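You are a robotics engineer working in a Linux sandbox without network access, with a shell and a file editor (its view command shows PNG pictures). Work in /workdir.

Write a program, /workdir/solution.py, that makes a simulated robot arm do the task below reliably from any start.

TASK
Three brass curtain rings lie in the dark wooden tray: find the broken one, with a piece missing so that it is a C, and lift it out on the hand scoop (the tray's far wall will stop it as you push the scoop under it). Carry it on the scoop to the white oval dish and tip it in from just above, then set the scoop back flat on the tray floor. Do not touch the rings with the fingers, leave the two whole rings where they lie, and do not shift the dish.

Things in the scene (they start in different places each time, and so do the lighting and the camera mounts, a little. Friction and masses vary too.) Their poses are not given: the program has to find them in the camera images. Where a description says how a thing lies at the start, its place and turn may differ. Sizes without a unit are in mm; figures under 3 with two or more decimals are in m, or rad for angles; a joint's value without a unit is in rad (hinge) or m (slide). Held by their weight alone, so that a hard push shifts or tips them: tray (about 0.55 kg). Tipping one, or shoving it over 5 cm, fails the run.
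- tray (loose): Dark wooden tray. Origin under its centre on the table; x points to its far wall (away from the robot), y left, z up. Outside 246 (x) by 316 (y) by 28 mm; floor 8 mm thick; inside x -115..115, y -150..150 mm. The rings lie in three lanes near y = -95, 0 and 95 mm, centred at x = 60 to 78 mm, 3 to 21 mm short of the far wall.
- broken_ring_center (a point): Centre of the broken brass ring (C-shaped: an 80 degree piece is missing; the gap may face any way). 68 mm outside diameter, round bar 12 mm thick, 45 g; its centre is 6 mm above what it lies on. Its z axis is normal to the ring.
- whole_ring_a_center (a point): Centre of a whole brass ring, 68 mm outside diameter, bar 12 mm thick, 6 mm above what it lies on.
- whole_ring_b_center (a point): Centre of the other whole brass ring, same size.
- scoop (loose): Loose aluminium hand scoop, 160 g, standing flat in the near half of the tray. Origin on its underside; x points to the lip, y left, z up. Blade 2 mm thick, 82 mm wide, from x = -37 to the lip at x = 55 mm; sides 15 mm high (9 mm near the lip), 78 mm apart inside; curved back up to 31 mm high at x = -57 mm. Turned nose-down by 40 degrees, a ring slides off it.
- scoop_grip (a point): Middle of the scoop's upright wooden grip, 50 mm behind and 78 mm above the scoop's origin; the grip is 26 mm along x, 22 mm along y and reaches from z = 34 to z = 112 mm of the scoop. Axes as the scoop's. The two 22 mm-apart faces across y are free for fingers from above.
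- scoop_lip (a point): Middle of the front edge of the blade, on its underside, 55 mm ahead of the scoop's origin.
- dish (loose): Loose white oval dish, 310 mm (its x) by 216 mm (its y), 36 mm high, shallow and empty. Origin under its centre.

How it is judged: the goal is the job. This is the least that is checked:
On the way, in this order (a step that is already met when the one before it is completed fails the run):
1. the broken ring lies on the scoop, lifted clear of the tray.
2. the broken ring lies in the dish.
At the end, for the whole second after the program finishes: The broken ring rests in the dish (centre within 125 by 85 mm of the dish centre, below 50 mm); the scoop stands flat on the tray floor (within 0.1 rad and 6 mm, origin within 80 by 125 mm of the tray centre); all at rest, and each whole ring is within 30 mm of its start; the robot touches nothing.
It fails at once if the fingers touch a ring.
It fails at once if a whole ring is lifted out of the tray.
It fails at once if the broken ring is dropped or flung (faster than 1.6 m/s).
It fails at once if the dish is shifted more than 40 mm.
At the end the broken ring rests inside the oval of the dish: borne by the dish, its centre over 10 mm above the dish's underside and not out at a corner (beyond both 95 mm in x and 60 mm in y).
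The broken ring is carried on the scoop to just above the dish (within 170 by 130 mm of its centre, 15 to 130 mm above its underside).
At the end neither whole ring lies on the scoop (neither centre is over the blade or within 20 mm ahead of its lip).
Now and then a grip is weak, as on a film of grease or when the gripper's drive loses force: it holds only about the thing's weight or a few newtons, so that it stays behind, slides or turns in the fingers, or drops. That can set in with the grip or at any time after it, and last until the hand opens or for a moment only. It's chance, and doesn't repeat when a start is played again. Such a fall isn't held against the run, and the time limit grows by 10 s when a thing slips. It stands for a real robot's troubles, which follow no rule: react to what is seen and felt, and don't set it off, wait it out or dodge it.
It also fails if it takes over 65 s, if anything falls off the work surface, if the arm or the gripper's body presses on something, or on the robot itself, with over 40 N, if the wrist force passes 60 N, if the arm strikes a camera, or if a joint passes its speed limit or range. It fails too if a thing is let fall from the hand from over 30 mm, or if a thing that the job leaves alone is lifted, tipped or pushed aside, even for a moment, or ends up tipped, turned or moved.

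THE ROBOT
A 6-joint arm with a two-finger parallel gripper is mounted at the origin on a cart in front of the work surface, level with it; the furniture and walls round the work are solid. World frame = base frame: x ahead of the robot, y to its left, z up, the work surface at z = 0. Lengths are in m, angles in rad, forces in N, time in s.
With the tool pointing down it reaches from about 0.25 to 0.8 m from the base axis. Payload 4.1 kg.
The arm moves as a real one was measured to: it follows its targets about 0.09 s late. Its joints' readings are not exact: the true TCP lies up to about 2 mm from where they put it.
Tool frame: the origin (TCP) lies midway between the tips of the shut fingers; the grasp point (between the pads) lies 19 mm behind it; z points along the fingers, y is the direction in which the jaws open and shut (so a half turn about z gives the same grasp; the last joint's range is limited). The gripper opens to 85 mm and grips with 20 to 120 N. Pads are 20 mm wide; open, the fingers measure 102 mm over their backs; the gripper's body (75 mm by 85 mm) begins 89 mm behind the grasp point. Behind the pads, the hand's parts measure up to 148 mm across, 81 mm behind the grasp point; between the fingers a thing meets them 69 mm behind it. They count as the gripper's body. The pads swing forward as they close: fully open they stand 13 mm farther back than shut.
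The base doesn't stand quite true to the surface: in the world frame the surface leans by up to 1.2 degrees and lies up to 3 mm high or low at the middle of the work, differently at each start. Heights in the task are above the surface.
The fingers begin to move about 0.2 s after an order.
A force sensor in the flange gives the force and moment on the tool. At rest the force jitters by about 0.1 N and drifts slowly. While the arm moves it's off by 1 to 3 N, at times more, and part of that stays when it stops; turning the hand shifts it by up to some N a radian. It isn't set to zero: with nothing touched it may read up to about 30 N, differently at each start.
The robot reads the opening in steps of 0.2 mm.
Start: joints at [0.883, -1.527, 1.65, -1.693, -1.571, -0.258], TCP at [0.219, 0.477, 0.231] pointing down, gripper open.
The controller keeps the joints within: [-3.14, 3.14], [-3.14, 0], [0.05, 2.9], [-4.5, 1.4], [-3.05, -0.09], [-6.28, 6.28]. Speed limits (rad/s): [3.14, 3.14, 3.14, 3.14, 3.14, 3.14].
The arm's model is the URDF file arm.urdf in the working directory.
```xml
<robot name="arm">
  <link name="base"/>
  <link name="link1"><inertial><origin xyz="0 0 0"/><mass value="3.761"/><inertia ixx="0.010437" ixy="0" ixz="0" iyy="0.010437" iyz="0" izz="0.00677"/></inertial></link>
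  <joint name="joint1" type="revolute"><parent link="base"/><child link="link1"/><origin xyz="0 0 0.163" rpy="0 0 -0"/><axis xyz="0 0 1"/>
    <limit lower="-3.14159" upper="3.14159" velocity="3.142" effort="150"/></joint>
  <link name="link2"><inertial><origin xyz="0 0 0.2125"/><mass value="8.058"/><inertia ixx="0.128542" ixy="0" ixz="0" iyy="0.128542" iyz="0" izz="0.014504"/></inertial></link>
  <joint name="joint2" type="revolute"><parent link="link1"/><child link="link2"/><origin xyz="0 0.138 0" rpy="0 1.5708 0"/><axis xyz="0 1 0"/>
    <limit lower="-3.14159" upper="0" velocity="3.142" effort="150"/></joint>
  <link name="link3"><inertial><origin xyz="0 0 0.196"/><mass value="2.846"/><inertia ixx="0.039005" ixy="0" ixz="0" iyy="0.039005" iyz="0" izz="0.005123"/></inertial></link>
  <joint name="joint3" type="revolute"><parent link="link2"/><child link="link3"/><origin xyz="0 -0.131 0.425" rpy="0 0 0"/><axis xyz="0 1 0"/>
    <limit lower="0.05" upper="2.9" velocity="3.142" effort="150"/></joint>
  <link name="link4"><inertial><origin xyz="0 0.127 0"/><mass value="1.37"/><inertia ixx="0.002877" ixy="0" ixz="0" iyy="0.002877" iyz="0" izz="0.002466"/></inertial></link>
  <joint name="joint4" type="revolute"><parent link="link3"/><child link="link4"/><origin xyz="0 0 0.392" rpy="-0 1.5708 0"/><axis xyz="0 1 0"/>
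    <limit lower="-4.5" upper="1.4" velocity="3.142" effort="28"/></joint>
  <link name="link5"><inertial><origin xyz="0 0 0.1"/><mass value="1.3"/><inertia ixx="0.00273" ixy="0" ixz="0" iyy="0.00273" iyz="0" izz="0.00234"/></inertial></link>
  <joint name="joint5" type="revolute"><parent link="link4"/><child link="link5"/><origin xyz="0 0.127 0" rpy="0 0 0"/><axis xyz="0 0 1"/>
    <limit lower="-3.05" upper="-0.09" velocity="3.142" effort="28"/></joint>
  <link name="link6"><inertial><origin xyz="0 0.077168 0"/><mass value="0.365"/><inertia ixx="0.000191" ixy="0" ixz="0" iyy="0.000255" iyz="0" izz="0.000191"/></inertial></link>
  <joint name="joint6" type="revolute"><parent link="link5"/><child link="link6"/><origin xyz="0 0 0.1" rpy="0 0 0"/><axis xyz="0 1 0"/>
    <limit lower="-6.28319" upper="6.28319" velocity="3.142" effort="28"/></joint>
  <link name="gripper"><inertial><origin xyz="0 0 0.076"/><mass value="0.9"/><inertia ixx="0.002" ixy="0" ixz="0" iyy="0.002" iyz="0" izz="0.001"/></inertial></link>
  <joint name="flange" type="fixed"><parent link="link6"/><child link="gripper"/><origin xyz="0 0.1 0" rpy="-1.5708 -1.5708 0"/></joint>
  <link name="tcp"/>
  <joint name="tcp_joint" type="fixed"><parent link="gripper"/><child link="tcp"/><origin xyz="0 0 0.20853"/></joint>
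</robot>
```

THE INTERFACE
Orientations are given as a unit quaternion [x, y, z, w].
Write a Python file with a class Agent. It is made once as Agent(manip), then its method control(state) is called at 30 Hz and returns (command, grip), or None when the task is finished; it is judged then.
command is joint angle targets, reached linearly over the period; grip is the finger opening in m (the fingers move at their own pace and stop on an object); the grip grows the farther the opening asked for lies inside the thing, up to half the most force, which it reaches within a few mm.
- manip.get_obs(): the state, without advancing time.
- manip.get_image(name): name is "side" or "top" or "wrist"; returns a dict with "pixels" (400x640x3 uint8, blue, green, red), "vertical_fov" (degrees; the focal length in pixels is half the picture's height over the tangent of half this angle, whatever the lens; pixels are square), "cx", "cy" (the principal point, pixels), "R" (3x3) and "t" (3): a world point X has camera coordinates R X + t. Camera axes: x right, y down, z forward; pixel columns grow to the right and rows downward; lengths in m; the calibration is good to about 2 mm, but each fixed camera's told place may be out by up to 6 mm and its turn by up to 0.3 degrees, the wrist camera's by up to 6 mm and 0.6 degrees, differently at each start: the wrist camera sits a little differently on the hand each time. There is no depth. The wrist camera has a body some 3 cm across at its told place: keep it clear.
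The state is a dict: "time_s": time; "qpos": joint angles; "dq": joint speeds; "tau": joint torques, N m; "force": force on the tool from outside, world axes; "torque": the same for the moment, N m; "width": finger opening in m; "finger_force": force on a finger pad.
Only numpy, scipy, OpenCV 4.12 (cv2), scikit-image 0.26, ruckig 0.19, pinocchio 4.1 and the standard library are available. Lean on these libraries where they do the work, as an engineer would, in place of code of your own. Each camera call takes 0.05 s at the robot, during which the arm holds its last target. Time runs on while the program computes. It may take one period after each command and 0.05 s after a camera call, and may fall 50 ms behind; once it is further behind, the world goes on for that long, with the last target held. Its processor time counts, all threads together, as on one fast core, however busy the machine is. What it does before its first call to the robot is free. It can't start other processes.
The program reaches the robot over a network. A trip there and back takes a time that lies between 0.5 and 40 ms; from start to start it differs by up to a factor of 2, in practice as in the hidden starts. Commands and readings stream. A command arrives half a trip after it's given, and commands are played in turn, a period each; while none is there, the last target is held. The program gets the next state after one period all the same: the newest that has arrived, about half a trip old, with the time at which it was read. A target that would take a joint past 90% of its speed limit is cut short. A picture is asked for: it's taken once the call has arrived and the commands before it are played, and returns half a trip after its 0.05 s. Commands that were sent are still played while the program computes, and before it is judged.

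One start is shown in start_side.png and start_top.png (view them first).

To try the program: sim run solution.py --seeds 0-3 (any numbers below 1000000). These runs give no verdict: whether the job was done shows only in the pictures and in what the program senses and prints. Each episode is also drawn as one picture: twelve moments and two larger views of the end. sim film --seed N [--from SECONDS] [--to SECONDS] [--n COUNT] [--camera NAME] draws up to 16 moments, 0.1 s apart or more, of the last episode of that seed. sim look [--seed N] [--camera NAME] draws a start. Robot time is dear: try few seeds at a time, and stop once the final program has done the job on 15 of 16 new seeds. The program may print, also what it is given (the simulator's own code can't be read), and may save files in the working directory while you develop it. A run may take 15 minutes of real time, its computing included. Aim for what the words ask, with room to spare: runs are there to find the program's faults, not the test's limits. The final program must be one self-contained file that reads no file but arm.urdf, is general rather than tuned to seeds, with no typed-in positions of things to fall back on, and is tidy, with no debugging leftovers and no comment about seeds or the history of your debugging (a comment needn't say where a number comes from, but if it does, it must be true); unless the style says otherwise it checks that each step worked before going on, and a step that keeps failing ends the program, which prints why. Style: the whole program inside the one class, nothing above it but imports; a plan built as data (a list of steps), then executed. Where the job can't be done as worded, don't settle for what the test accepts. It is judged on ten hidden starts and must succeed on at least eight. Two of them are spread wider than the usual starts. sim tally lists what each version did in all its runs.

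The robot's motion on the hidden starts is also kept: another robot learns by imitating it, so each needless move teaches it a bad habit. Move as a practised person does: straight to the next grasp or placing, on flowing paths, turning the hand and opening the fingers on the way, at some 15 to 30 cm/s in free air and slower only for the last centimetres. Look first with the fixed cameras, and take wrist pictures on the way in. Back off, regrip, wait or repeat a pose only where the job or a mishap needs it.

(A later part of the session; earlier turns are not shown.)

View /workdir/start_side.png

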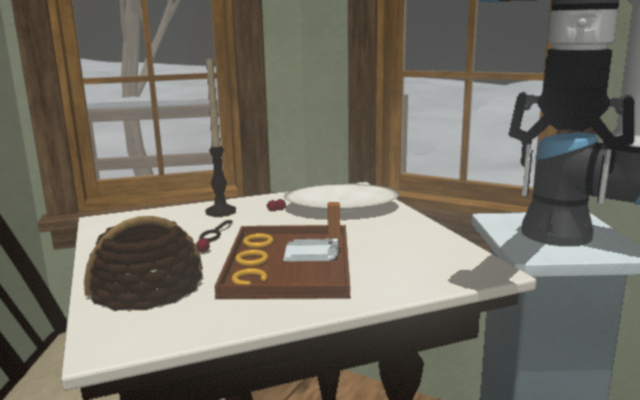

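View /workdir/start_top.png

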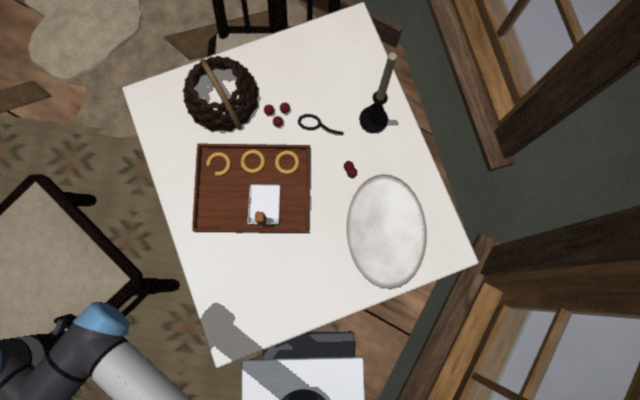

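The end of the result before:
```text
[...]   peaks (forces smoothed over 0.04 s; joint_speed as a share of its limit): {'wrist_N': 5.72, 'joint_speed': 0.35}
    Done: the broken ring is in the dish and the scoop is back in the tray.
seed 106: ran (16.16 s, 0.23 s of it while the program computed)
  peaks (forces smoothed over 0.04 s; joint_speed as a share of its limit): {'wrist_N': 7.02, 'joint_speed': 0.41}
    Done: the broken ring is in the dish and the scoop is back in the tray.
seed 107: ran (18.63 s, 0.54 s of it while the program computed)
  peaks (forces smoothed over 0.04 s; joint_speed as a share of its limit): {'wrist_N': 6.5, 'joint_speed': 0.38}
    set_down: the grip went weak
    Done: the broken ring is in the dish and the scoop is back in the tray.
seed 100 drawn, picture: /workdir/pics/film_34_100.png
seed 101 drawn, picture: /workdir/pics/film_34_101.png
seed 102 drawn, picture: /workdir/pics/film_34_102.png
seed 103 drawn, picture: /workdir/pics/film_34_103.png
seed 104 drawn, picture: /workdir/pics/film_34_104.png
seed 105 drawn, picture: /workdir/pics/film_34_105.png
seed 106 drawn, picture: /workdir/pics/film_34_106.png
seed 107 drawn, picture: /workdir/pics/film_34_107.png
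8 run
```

```bash
cd /workdir; sim run solution.py --seeds 108-115 | grep -v 'printed\|drawn'; python - <<'E'
import cv2,glob,numpy as np
for k,r in enumerate((range(100,108),range(108,116))):
    ims=[]
    for s in r:
        im=cv2.imread(glob.glob(f'pics/film_*_{s}.png')[0]);e=cv2.resize(im[675:],None,fx=.75,fy=.75,interpolation=cv2.INTER_AREA);cv2.putText(e,str(s),(5,60),0,1,(0,255,0),2);ims.append(e)
    cv2.imwrite(f'dev/end{k}.png',np.vstack([np.hstack(ims[i:i+2]) for i in range(0,8,2)]))
E
```

View /workdir/dev/end0.png

View /workdir/dev/end1.png

```text
seed 108: ran (16.47 s, 0.27 s of it while the program computed)
  peaks (forces smoothed over 0.04 s; joint_speed as a share of its limit): {'wrist_N': 5.47, 'joint_speed': 0.36}
    Done: the broken ring is in the dish and the scoop is back in the tray.
seed 109: ran (19.75 s, 0.33 s of it while the program computed)
  peaks (forces smoothed over 0.04 s; joint_speed as a share of its limit): {'wrist_N': 4.29, 'joint_speed': 0.42}
    push: the grip went weak
    Done: the broken ring is in the dish and the scoop is back in the tray.
seed 110: ran (16.82 s, 0.19 s of it while the program computed)
  peaks (forces smoothed over 0.04 s; joint_speed as a share of its limit): {'wrist_N': 4.82, 'joint_speed': 0.42}
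    Done: the broken ring is in the dish and the scoop is back in the tray.
seed 111: ran (16.72 s, 0.14 s of it while the program computed)
  peaks (forces smoothed over 0.04 s; joint_speed as a share of its limit): {'wrist_N': 5.65, 'joint_speed': 0.36}
    Done: the broken ring is in the dish and the scoop is back in the tray.
seed 112: ran (16.87 s, 0.17 s of it while the program computed)
  peaks (forces smoothed over 0.04 s; joint_speed as a share of its limit): {'wrist_N': 8.02, 'joint_speed': 0.43}
    Done: the broken ring is in the dish and the scoop is back in the tray.
seed 113: ran (17.07 s, 0.2 s of it while the program computed)
  peaks (forces smoothed over 0.04 s; joint_speed as a share of its limit): {'wrist_N': 6.21, 'joint_speed': 0.39}
    Done: the broken ring is in the dish and the scoop is back in the tray.
seed 114: ran (18.11 s, 0.28 s of it while the program computed)
  peaks (forces smoothed over 0.04 s; joint_speed as a share of its limit): {'wrist_N': 4.98, 'joint_speed': 0.4}
    Done: the broken ring is in the dish and the scoop is back in the tray.
seed 115: ran (23.21 s, 0.34 s of it while the program computed)
  peaks (forces smoothed over 0.04 s; joint_speed as a share of its limit): {'wrist_N': 6.62, 'joint_speed': 0.41}
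    push: the grip went weak
    line_up: the tray floor was not felt
    Done: the broken ring is in the dish and the scoop is back in the tray.
8 run
```

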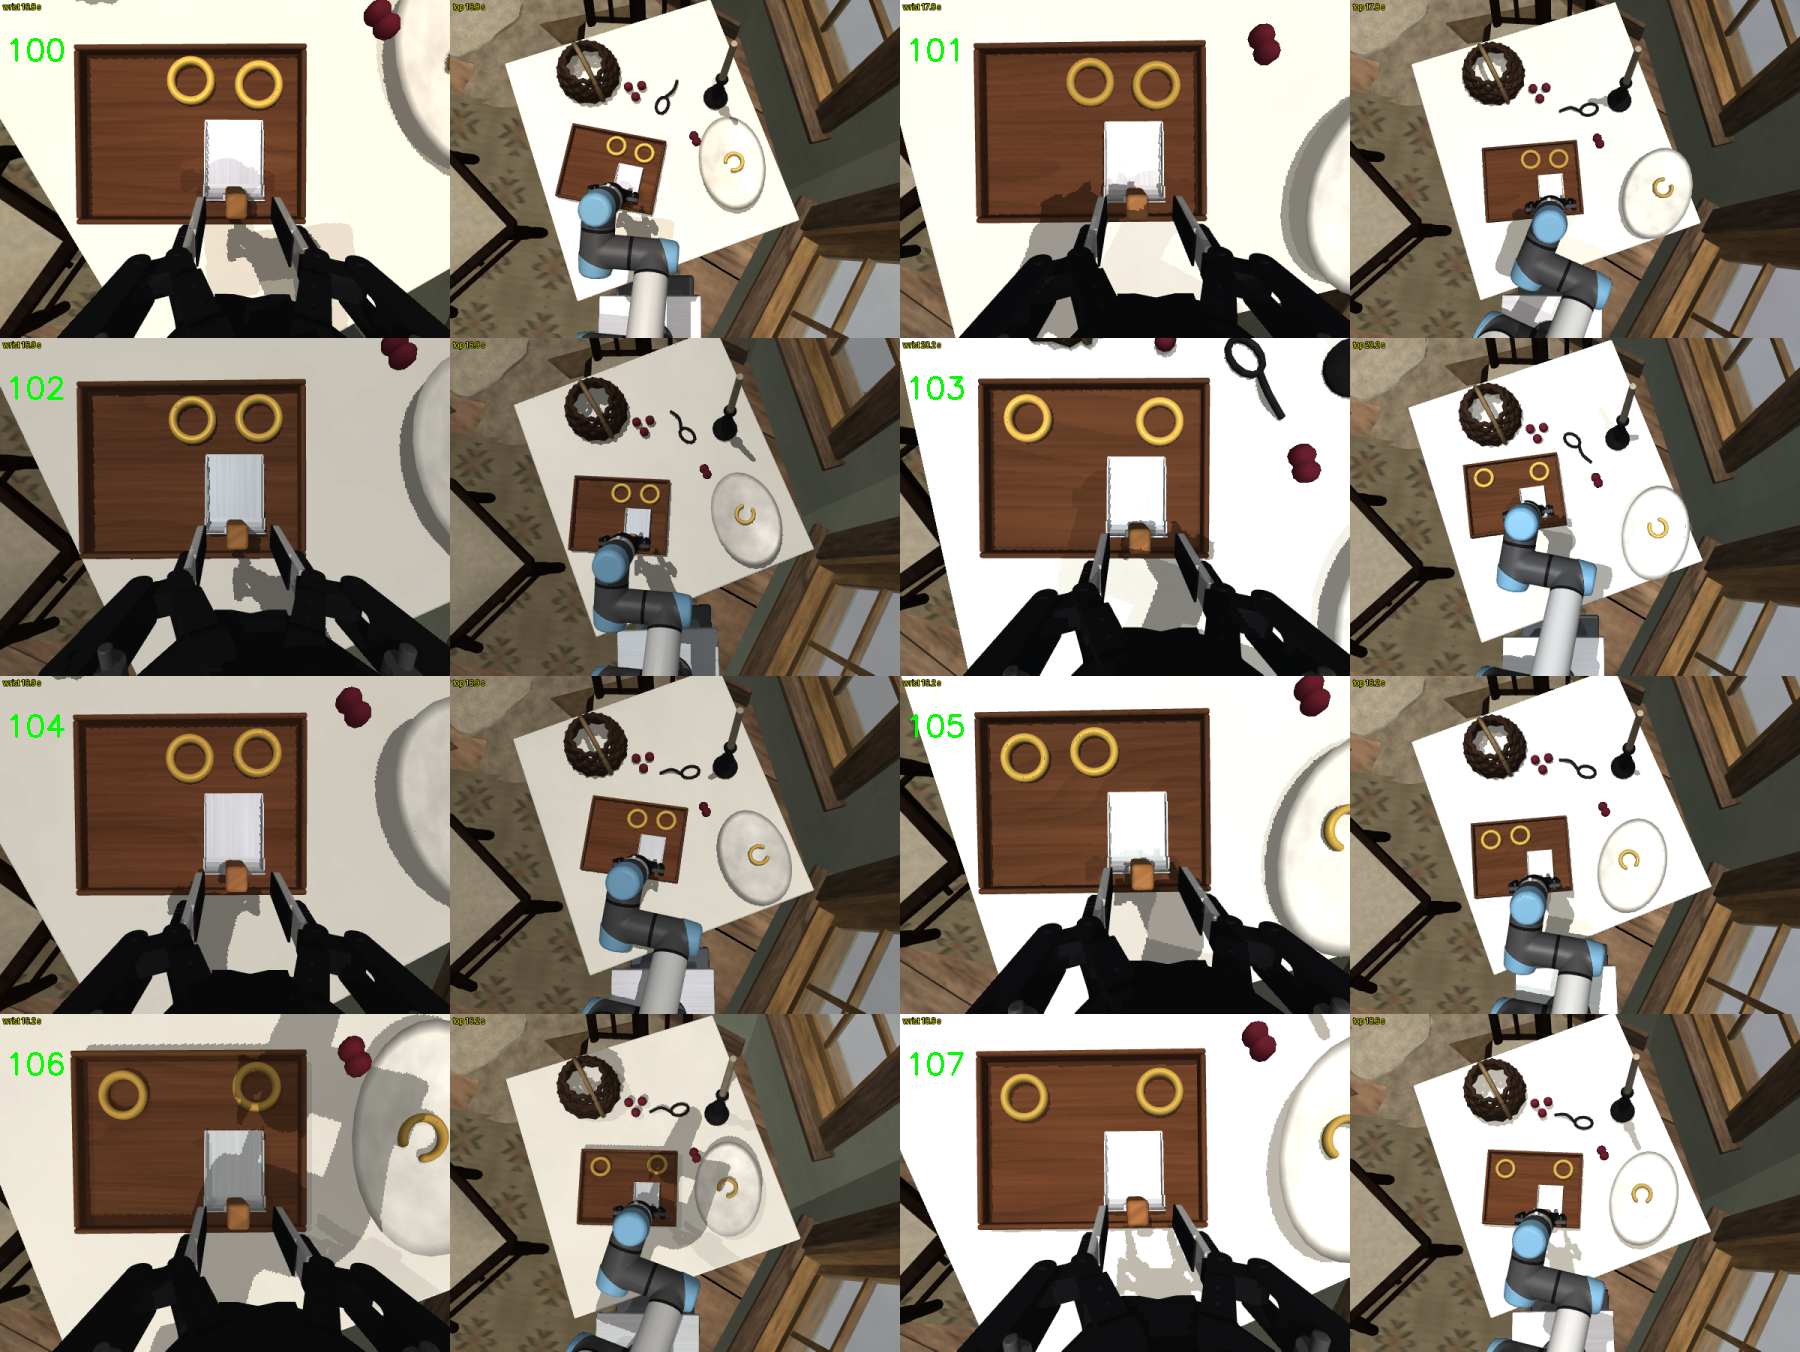

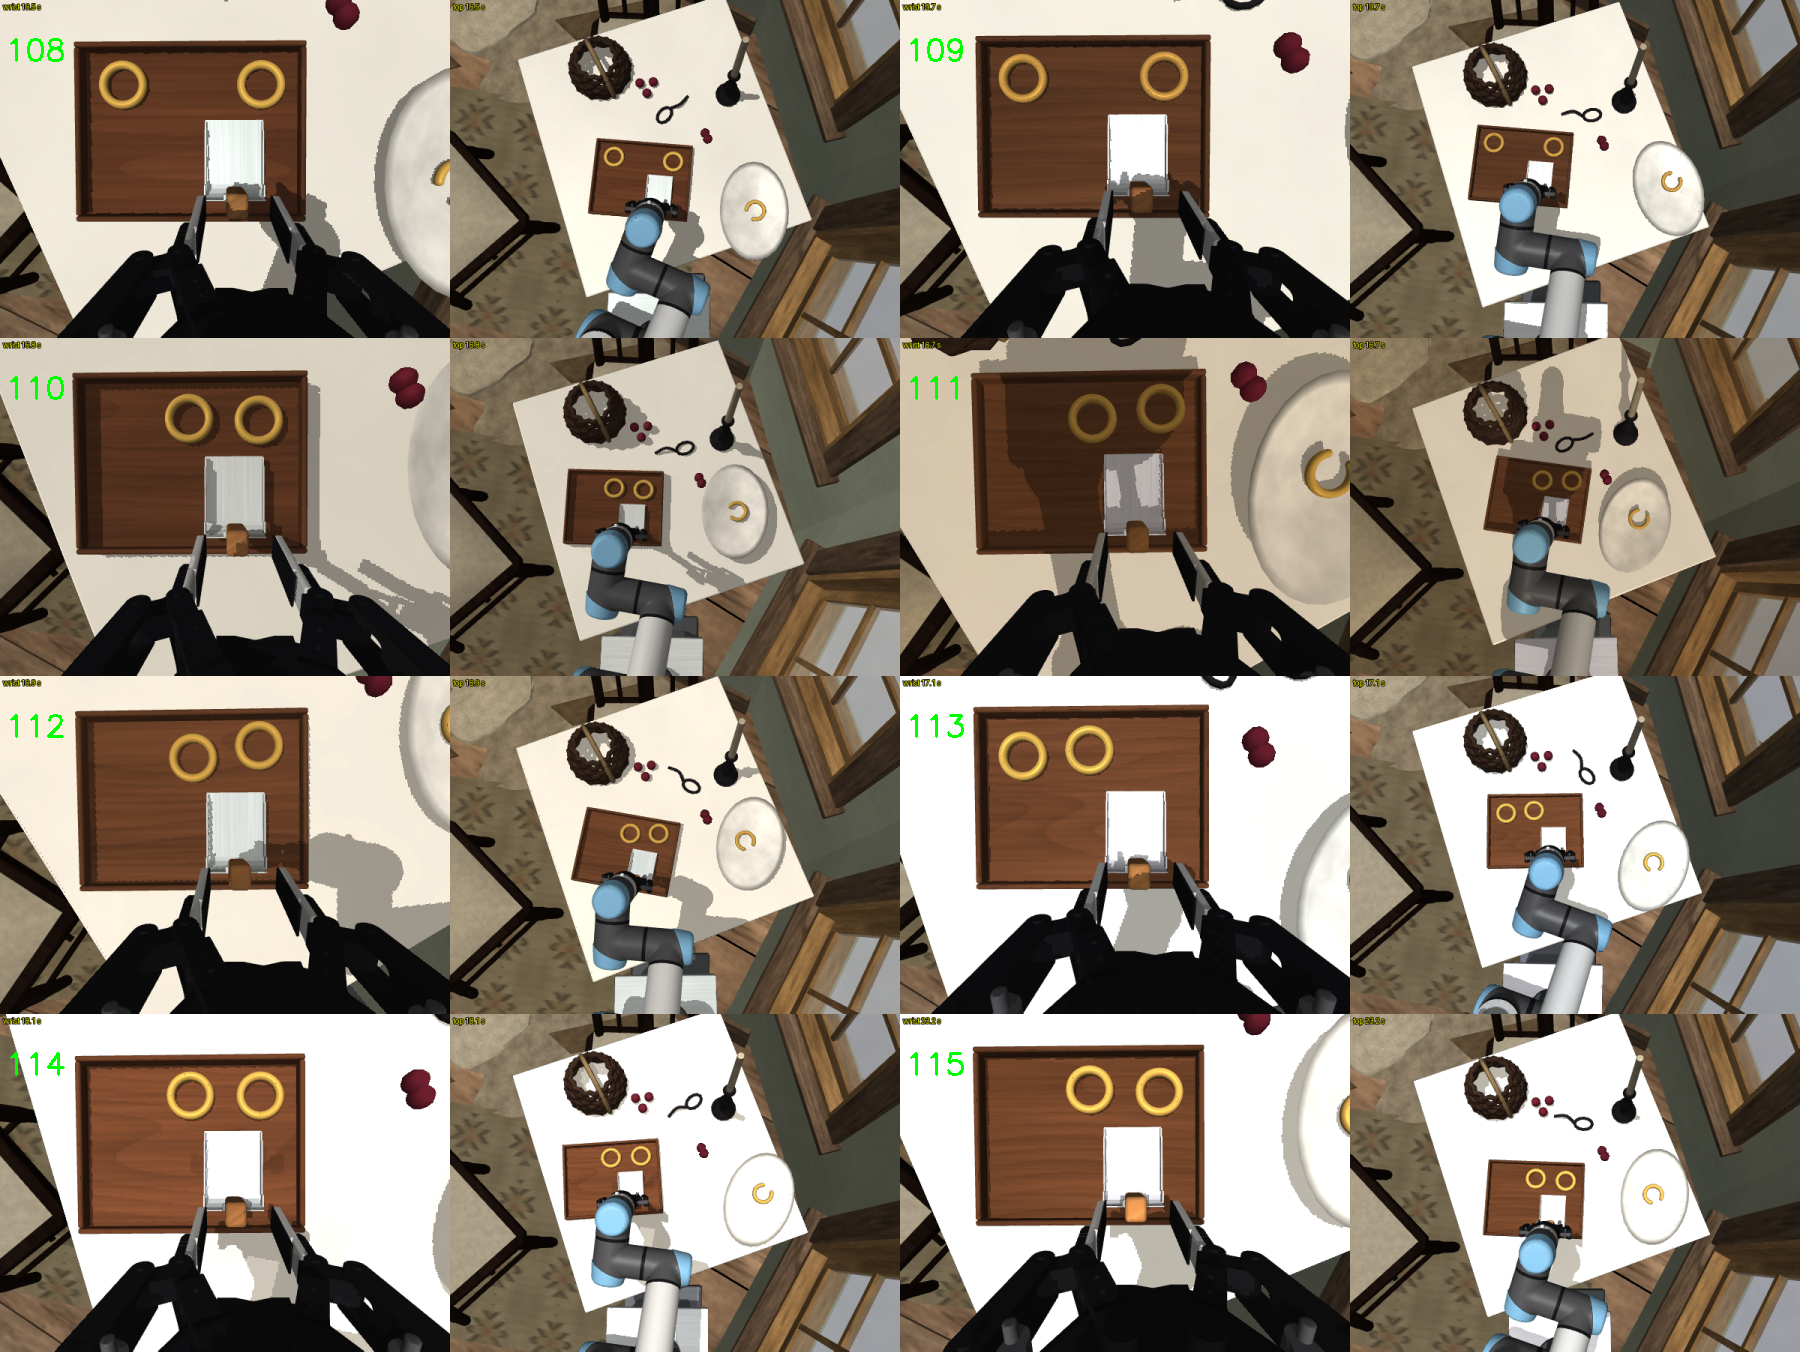

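```bash
cd /workdir; f=$(sim film --seed 115 --from 5.5 --to 15 --n 12 --camera wrist | sed 's/picture: //'); cp $f dev/f.png; sim tally solution.py | tail -8; rm -rf __pycache__; ls
```

View /workdir/dev/f.png

```text
version 8, dev/we.py: 1 runs, on seeds 11; peak wrist force 5 N, highest fall 2 mm, largest shift of a thing to be left alone 0 mm
version 9, dev/wf.py: 1 runs, on seeds 12; peak wrist force 4 N, highest fall 2 mm, largest shift of a thing to be left alone 0 mm
version 10, dev/wj.py: 1 runs, on seeds 13; peak wrist force 3 N, highest fall 3 mm, largest shift of a thing to be left alone 0 mm
version 11, dev/wa.py: 1 runs, on seeds 14; peak wrist force 5 N, highest fall 2 mm, largest shift of a thing to be left alone 0 mm
version 12, dev/wb.py: 1 runs, on seeds 15; peak wrist force 8 N, highest fall 20 mm, largest shift of a thing to be left alone 0 mm
version 13, dev/wc.py: 1 runs, on seeds 16; peak wrist force 3 N, highest fall 27 mm, largest shift of a thing to be left alone 50 mm
version 14, dev/wd.py: 1 runs, on seeds 17; peak wrist force 8 N, highest fall 3 mm, largest shift of a thing to be left alone 0 mm
version 15, solution.py as it stands: 16 runs, on seeds 100-115; peak wrist force 8 N, highest fall 5 mm, largest shift of a thing to be left alone 0 mm
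arm.urdf
dev
pics
solution.py
start_side.png
start_top.png
```

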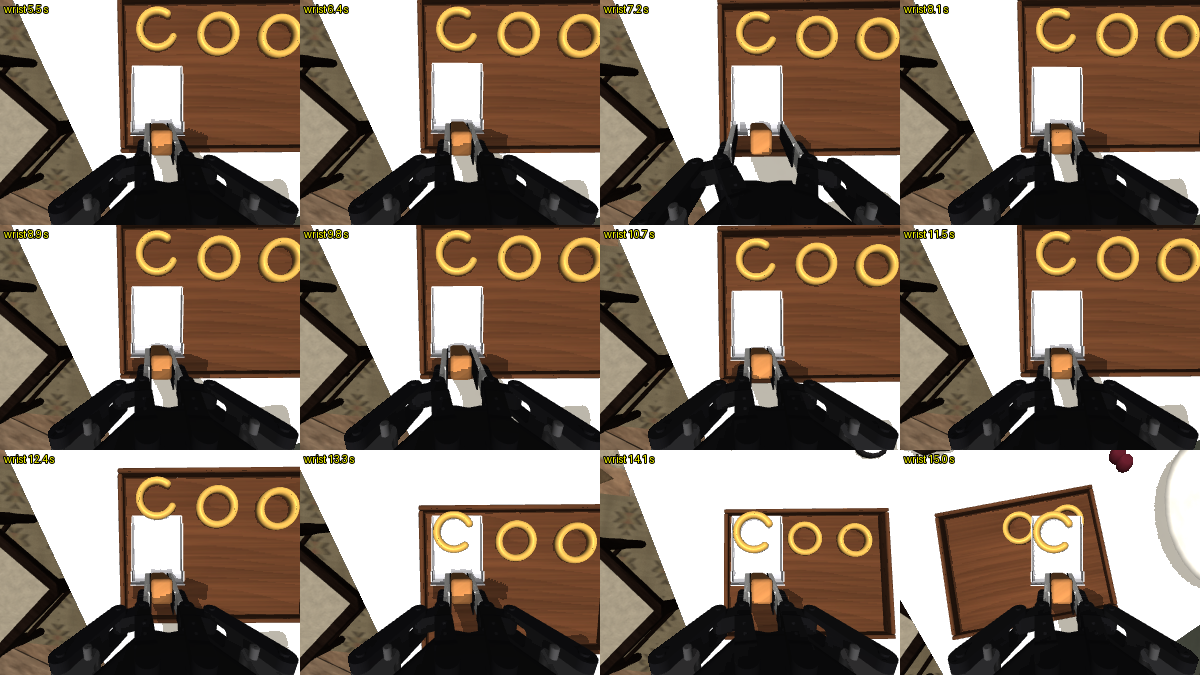

